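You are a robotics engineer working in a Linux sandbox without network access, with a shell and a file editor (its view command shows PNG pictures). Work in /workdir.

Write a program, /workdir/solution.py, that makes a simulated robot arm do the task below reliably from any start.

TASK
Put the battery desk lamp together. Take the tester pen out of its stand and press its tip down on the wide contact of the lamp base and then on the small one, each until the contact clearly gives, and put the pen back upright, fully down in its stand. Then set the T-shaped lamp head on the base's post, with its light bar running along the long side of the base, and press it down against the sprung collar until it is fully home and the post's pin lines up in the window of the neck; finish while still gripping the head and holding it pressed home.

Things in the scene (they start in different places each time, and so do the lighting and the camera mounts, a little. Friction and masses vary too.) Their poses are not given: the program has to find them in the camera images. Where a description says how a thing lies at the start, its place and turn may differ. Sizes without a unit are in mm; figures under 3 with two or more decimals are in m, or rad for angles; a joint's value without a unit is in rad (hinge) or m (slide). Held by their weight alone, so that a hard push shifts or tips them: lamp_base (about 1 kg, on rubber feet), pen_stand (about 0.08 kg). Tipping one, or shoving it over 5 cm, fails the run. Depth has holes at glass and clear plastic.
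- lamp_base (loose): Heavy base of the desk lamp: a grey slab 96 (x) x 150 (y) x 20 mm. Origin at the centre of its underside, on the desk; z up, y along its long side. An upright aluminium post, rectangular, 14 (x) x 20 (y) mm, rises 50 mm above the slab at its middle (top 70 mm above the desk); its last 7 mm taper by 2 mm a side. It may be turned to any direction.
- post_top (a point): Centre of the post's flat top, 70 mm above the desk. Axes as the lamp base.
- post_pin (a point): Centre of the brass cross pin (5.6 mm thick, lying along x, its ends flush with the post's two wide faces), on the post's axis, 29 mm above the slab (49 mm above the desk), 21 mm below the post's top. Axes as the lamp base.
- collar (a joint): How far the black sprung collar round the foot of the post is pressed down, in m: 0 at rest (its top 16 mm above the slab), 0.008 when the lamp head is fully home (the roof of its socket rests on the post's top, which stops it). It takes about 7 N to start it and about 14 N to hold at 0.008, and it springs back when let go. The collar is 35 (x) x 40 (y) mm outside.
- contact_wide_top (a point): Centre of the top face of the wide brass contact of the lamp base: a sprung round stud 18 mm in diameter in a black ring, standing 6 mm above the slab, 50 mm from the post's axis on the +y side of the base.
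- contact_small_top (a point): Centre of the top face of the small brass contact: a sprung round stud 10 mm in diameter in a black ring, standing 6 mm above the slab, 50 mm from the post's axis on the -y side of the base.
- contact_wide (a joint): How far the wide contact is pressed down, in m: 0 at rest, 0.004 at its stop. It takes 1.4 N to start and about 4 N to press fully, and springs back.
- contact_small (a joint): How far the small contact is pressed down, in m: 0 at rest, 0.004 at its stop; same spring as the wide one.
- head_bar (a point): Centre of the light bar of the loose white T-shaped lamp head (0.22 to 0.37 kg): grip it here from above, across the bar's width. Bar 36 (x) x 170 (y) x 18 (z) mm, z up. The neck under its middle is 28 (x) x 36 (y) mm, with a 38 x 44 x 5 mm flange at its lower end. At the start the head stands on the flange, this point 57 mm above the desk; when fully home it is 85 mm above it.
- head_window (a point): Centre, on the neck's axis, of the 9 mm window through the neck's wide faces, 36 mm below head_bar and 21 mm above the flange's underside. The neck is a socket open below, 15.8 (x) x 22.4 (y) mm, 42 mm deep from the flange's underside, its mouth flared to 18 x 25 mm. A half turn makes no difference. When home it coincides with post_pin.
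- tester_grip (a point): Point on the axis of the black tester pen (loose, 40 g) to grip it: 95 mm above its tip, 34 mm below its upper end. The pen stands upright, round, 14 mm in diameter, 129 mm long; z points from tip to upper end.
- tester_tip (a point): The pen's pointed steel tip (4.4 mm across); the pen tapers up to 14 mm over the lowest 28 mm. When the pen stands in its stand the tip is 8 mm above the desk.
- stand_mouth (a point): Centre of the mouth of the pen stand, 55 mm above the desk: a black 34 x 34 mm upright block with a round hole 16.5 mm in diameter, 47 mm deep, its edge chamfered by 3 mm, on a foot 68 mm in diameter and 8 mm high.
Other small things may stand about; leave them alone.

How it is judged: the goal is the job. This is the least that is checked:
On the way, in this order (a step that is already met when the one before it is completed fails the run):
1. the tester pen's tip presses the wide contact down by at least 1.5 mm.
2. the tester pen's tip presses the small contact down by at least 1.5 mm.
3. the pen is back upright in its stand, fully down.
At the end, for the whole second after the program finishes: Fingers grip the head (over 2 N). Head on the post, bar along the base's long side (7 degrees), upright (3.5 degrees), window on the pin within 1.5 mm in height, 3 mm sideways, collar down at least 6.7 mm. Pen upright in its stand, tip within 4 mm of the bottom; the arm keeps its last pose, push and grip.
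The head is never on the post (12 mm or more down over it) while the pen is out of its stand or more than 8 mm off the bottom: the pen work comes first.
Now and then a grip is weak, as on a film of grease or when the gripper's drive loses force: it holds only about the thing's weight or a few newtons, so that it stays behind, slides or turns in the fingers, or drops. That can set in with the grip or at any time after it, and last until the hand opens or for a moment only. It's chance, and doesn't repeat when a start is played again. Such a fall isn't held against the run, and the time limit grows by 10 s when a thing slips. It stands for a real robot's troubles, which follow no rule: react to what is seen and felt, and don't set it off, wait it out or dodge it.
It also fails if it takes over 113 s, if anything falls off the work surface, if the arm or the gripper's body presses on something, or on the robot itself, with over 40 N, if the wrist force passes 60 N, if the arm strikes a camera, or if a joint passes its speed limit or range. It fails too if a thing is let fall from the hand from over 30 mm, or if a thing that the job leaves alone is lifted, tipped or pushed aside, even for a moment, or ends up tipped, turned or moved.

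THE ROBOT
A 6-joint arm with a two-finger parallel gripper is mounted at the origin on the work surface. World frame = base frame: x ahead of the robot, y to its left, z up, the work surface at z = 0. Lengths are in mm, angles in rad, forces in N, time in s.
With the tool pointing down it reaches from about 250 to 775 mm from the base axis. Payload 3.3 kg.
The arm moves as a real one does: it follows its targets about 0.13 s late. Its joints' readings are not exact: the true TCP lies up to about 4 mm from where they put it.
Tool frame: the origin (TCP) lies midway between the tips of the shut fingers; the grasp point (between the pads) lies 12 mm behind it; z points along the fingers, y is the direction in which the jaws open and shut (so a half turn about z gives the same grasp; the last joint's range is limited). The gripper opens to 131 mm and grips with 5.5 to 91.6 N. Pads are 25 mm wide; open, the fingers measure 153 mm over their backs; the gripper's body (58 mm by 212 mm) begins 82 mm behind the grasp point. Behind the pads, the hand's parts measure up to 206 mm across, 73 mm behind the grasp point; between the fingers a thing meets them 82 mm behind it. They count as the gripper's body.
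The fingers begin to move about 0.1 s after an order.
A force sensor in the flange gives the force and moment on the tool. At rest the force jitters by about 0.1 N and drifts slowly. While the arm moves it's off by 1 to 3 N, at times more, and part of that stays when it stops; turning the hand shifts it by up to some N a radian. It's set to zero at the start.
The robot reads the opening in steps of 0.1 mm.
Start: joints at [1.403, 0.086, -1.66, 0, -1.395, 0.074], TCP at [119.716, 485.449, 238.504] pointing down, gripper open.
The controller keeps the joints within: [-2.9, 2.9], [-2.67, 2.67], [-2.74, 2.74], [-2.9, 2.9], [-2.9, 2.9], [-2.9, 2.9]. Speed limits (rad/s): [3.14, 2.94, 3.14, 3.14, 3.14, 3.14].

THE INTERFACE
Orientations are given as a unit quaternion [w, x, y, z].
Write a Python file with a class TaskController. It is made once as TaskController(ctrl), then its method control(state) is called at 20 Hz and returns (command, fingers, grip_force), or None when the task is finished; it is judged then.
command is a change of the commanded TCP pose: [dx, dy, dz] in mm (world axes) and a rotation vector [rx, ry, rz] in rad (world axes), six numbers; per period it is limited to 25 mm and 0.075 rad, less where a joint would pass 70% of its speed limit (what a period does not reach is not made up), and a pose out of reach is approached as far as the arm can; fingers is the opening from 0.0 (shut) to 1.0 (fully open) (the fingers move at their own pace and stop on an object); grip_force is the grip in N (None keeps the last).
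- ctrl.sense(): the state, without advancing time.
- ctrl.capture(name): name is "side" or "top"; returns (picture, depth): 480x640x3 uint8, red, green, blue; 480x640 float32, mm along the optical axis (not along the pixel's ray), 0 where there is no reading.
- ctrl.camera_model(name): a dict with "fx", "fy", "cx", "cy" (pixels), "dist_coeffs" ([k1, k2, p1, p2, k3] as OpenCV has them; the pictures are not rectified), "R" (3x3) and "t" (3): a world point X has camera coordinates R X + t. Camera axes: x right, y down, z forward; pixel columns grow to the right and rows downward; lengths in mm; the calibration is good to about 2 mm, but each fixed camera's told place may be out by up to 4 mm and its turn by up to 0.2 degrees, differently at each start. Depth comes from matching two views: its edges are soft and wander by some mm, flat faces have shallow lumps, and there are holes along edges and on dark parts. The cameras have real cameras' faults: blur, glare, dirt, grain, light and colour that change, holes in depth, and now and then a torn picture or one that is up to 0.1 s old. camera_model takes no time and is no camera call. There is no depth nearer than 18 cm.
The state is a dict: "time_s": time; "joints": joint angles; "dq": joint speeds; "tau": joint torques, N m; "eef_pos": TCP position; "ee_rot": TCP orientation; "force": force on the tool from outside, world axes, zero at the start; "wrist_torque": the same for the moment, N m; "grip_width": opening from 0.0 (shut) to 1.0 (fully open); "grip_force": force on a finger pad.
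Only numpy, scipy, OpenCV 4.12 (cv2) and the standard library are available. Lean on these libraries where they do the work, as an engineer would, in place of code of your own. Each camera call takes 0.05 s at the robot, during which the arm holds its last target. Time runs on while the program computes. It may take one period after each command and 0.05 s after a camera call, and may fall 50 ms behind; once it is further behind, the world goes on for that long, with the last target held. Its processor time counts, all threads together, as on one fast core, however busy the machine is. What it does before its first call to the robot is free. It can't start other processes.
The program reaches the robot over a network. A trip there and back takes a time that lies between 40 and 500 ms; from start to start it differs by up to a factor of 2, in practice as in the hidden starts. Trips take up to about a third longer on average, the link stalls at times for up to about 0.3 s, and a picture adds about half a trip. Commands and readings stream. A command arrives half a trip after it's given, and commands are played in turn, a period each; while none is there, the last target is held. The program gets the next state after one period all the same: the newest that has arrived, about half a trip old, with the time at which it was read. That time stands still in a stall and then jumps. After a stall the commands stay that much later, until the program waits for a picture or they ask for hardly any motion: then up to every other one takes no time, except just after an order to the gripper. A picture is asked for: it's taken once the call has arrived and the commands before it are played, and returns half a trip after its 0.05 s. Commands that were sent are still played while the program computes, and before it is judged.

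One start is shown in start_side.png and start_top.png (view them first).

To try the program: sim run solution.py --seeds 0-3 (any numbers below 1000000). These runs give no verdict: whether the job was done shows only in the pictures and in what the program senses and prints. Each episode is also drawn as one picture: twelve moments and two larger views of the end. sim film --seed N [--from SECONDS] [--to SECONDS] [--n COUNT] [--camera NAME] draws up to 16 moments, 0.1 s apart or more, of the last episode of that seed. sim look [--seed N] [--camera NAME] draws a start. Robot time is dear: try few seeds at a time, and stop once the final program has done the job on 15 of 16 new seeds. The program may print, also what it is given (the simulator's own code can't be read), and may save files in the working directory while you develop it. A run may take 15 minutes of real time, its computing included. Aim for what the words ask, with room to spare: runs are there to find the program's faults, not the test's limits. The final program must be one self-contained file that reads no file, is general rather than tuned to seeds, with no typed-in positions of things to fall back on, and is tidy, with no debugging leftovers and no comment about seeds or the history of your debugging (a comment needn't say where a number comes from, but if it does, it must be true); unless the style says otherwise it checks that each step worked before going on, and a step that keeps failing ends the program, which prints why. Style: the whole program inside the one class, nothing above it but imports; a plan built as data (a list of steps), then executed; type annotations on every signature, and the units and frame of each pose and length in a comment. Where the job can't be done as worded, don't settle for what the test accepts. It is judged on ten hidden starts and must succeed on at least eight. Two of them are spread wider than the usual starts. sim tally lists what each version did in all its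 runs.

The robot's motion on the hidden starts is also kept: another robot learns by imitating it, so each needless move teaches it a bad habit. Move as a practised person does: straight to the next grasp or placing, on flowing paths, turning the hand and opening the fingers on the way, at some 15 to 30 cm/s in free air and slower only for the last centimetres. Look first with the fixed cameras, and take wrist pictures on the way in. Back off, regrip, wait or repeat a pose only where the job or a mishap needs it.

View /workdir/start_side.png

View /workdir/start_top.png

```bash
cd /workdir; ls -la; sim --help; sim run --help; sim look --help; nproc; python3 -V; python3 -c "import matplotlib"
```

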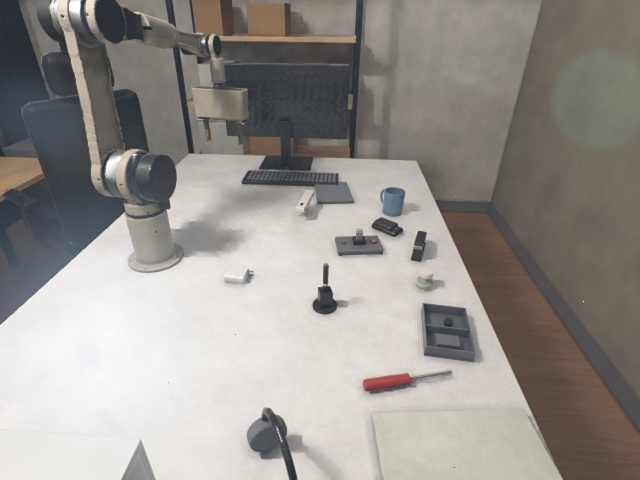

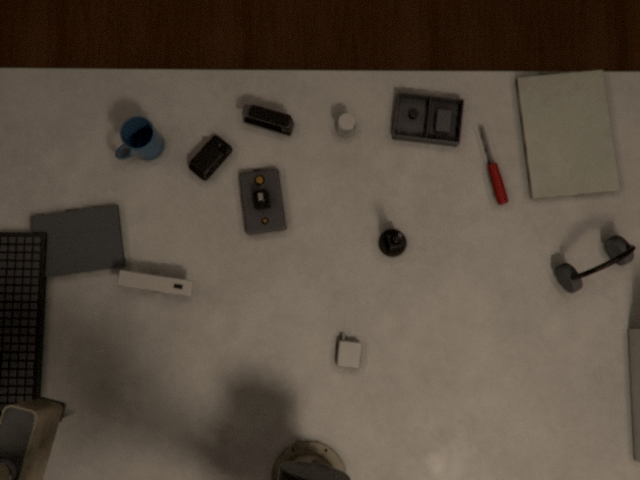

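```text
total 724
drwxr-xr-x  3 agent agent   4096 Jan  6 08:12 .
drwxr-xr-x 23 root  root    4096 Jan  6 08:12 ..
drwxr-xr-x  2 agent agent   4096 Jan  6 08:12 pics
-rw-r--r--  1 agent agent 354469 Jan  1  1970 start_side.png
-rw-r--r--  1 agent agent 370522 Jan  1  1970 start_top.png
usage: sim [-h] {run,look,film,tally} ...

positional arguments:
  {run,look,film,tally}

options:
  -h, --help            show this help message and exit
usage: sim run [-h] [--seeds SEEDS] [--film] program

positional arguments:
  program

options:
  -h, --help     show this help message and exit
  --seeds SEEDS
  --film
usage: sim look [-h] [--seed SEED] [--camera CAMERA]

options:
  -h, --help       show this help message and exit
  --seed SEED
  --camera CAMERA
4
Python 3.13.15
Traceback (most recent call last):
  File "<string>", line 1, in <module>
    import matplotlib
ModuleNotFoundError: No module named 'matplotlib'
```

```bash
cd /workdir; mkdir -p data; cat > grab.py <<'E'
import numpy as np, pickle, time, os
class TaskController:
    def __init__(s, ctrl): s.c=ctrl
    def control(s, st):
        d={'st':st}
        for n in ('top','side'):
            d[n+'_m']=s.c.camera_model(n); d[n]=[]
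        for i in range(3):
            for n in ('top','side'):
                d[n].append(s.c.capture(n)); print(n, s.c.sense()['time_s'])
        k=str(time.time_ns())
        print(k, st, d['top_m'], d['side_m'])
        pickle.dump(d,open('data/g%s.pkl'%k,'wb'))
        return None
E
time sim run grab.py --seeds 0-1; ls data pics; sim film --help
```

```text
seed 0: ran (2.91 s)
  peaks (forces smoothed over 0.04 s; joint_speed as a share of its limit): {'wrist_N': 0.03, 'joint_speed': 0.0}
  printed:
    top 0.2
    side 0.4583
    top 0.7417
    side 1.0083
    top 1.275
    side 1.5417
    1799223229127219288 {'time_s': 0.0, 'joints': array([ 1.40298459e+00,  8.64862740e-02, -1.66075946e+00,  1.17063312e-04,
           -1.39519826e+00,  7.39598151e-02]), 'dq': array([ 0.00060456, -0.00033101, -0.00150195, -0.00073394, -0.00056447,
           -0.00013074]), 'tau': array([ 2.24828054e-03, -2.22511663e+01,  2.30103607e+01, -9.59545281e-01,
           -1.30471082e-02,  1.71187107e-03]), 'eef_pos': array([119.64832287, 485.24239889, 238.09233748]), 'ee_rot': array([ 2.43928159e-04,  7.87223827e-01,  6.16667221e-01, -3.53574126e-04]), 'force': array([0., 0., 0.]), 'wrist_torque': array([-7.9998681e-05, -1.1256070e-03,  6.8089138e-04]), 'grip_force': 0.0, 'grip_width': 1.0002744320780608} {'fx': 591.8666666666666, 'fy': 591.8666666666666, 'cx': 314.0333333333333, 'cy': 263.09999999999997, 'dist_coeffs': array([0.0107, 0.    , 0.    , 0.    , 0.    ]), 'R': array([[-0.00590901, -0.9999813 ,  0.00157317],
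           [-0.9916415 ,  0.00565695, -0.12889972],
           [ 0.12888842, -0.00232169, -0.99165639]]), 't': array([ -35.86719724,  518.72845236, 1330.92430278])} {'fx': 393.54, 'fy': 393.06, 'cx': 316.42, 'cy': 242.01, 'dist_coeffs': array([-0.05248,  0.06424,  0.00052,  0.00041, -0.0226 ]), 'R': array([[ 0.99846591,  0.05449325,  0.00981396],
           [ 0.03588943, -0.50196505, -0.86414295],
           [-0.0421637 ,  0.86316949, -0.50315072]]), 't': array([-512.99908821,   39.16020004, 1236.86412161])}
seed 1: ran (2.95 s)
  peaks (forces smoothed over 0.04 s; joint_speed as a share of its limit): {'wrist_N': 0.03, 'joint_speed': 0.0}
  printed:
    top 0.2
    side 0.475
    top 0.75
    side 1.025
    top 1.3
    side 1.575
    1799223229803312324 {'time_s': 0.0, 'joints': array([ 1.40300328e+00,  8.65034099e-02, -1.66078554e+00,  9.84514439e-05,
           -1.39519298e+00,  7.40092724e-02]), 'dq': array([-0.000341  ,  0.00033554, -0.00130028, -0.00022177,  0.00206672,
            0.00106234]), 'tau': array([ 3.16332241e-03, -2.22566996e+01,  2.30124492e+01, -9.58918634e-01,
           -8.38425842e-03,  3.95347340e-03]), 'eef_pos': array([119.64388292, 485.23376893, 238.07260483]), 'ee_rot': array([ 2.63482459e-04,  7.87232301e-01,  6.16656391e-01, -3.61421998e-04]), 'force': array([0., 0., 0.]), 'wrist_torque': array([0.01304643, 0.00869712, 0.00491604]), 'grip_force': 0.0, 'grip_width': 1.0002744320780608} {'fx': 591.8666666666666, 'fy': 591.8666666666666, 'cx': 314.0333333333333, 'cy': 263.09999999999997, 'dist_coeffs': array([0.0107, 0.    , 0.    , 0.    , 0.    ]), 'R': array([[-2.00831692e-02, -9.99794512e-01, -2.75674317e-03],
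           [-9.90440834e-01,  2.02714879e-02, -1.36440543e-01],
           [ 1.36468389e-01, -9.76750199e-06, -9.90644426e-01]]), 't': array([ -15.42333401,  517.29834311, 1351.49339854])} {'fx': 393.54, 'fy': 393.06, 'cx': 316.42, 'cy': 242.01, 'dist_coeffs': array([-0.05248,  0.06424,  0.00052,  0.00041, -0.0226 ]), 'R': array([[ 9.99028684e-01,  3.73403892e-02, -2.33962151e-02],
           [-8.33439363e-04, -5.14845623e-01, -8.57282503e-01],
           [-4.40567013e-02,  8.56469310e-01, -5.14314425e-01]]), 't': array([-508.57581013,   61.7974837 , 1233.29709099])}
2 run
data:
g1799223229127219288.pkl
g1799223229803312324.pkl

pics:
usage: sim film [-h] [--seed SEED] [--from START] [--to STOP] [--n N]
                [--camera CAMERA]

options:
  -h, --help       show this help message and exit
  --seed SEED
  --from START
  --to STOP
  --n N
  --camera CAMERA

real	0m19.154s
user	0m0.056s
sys	0m0.056s
```

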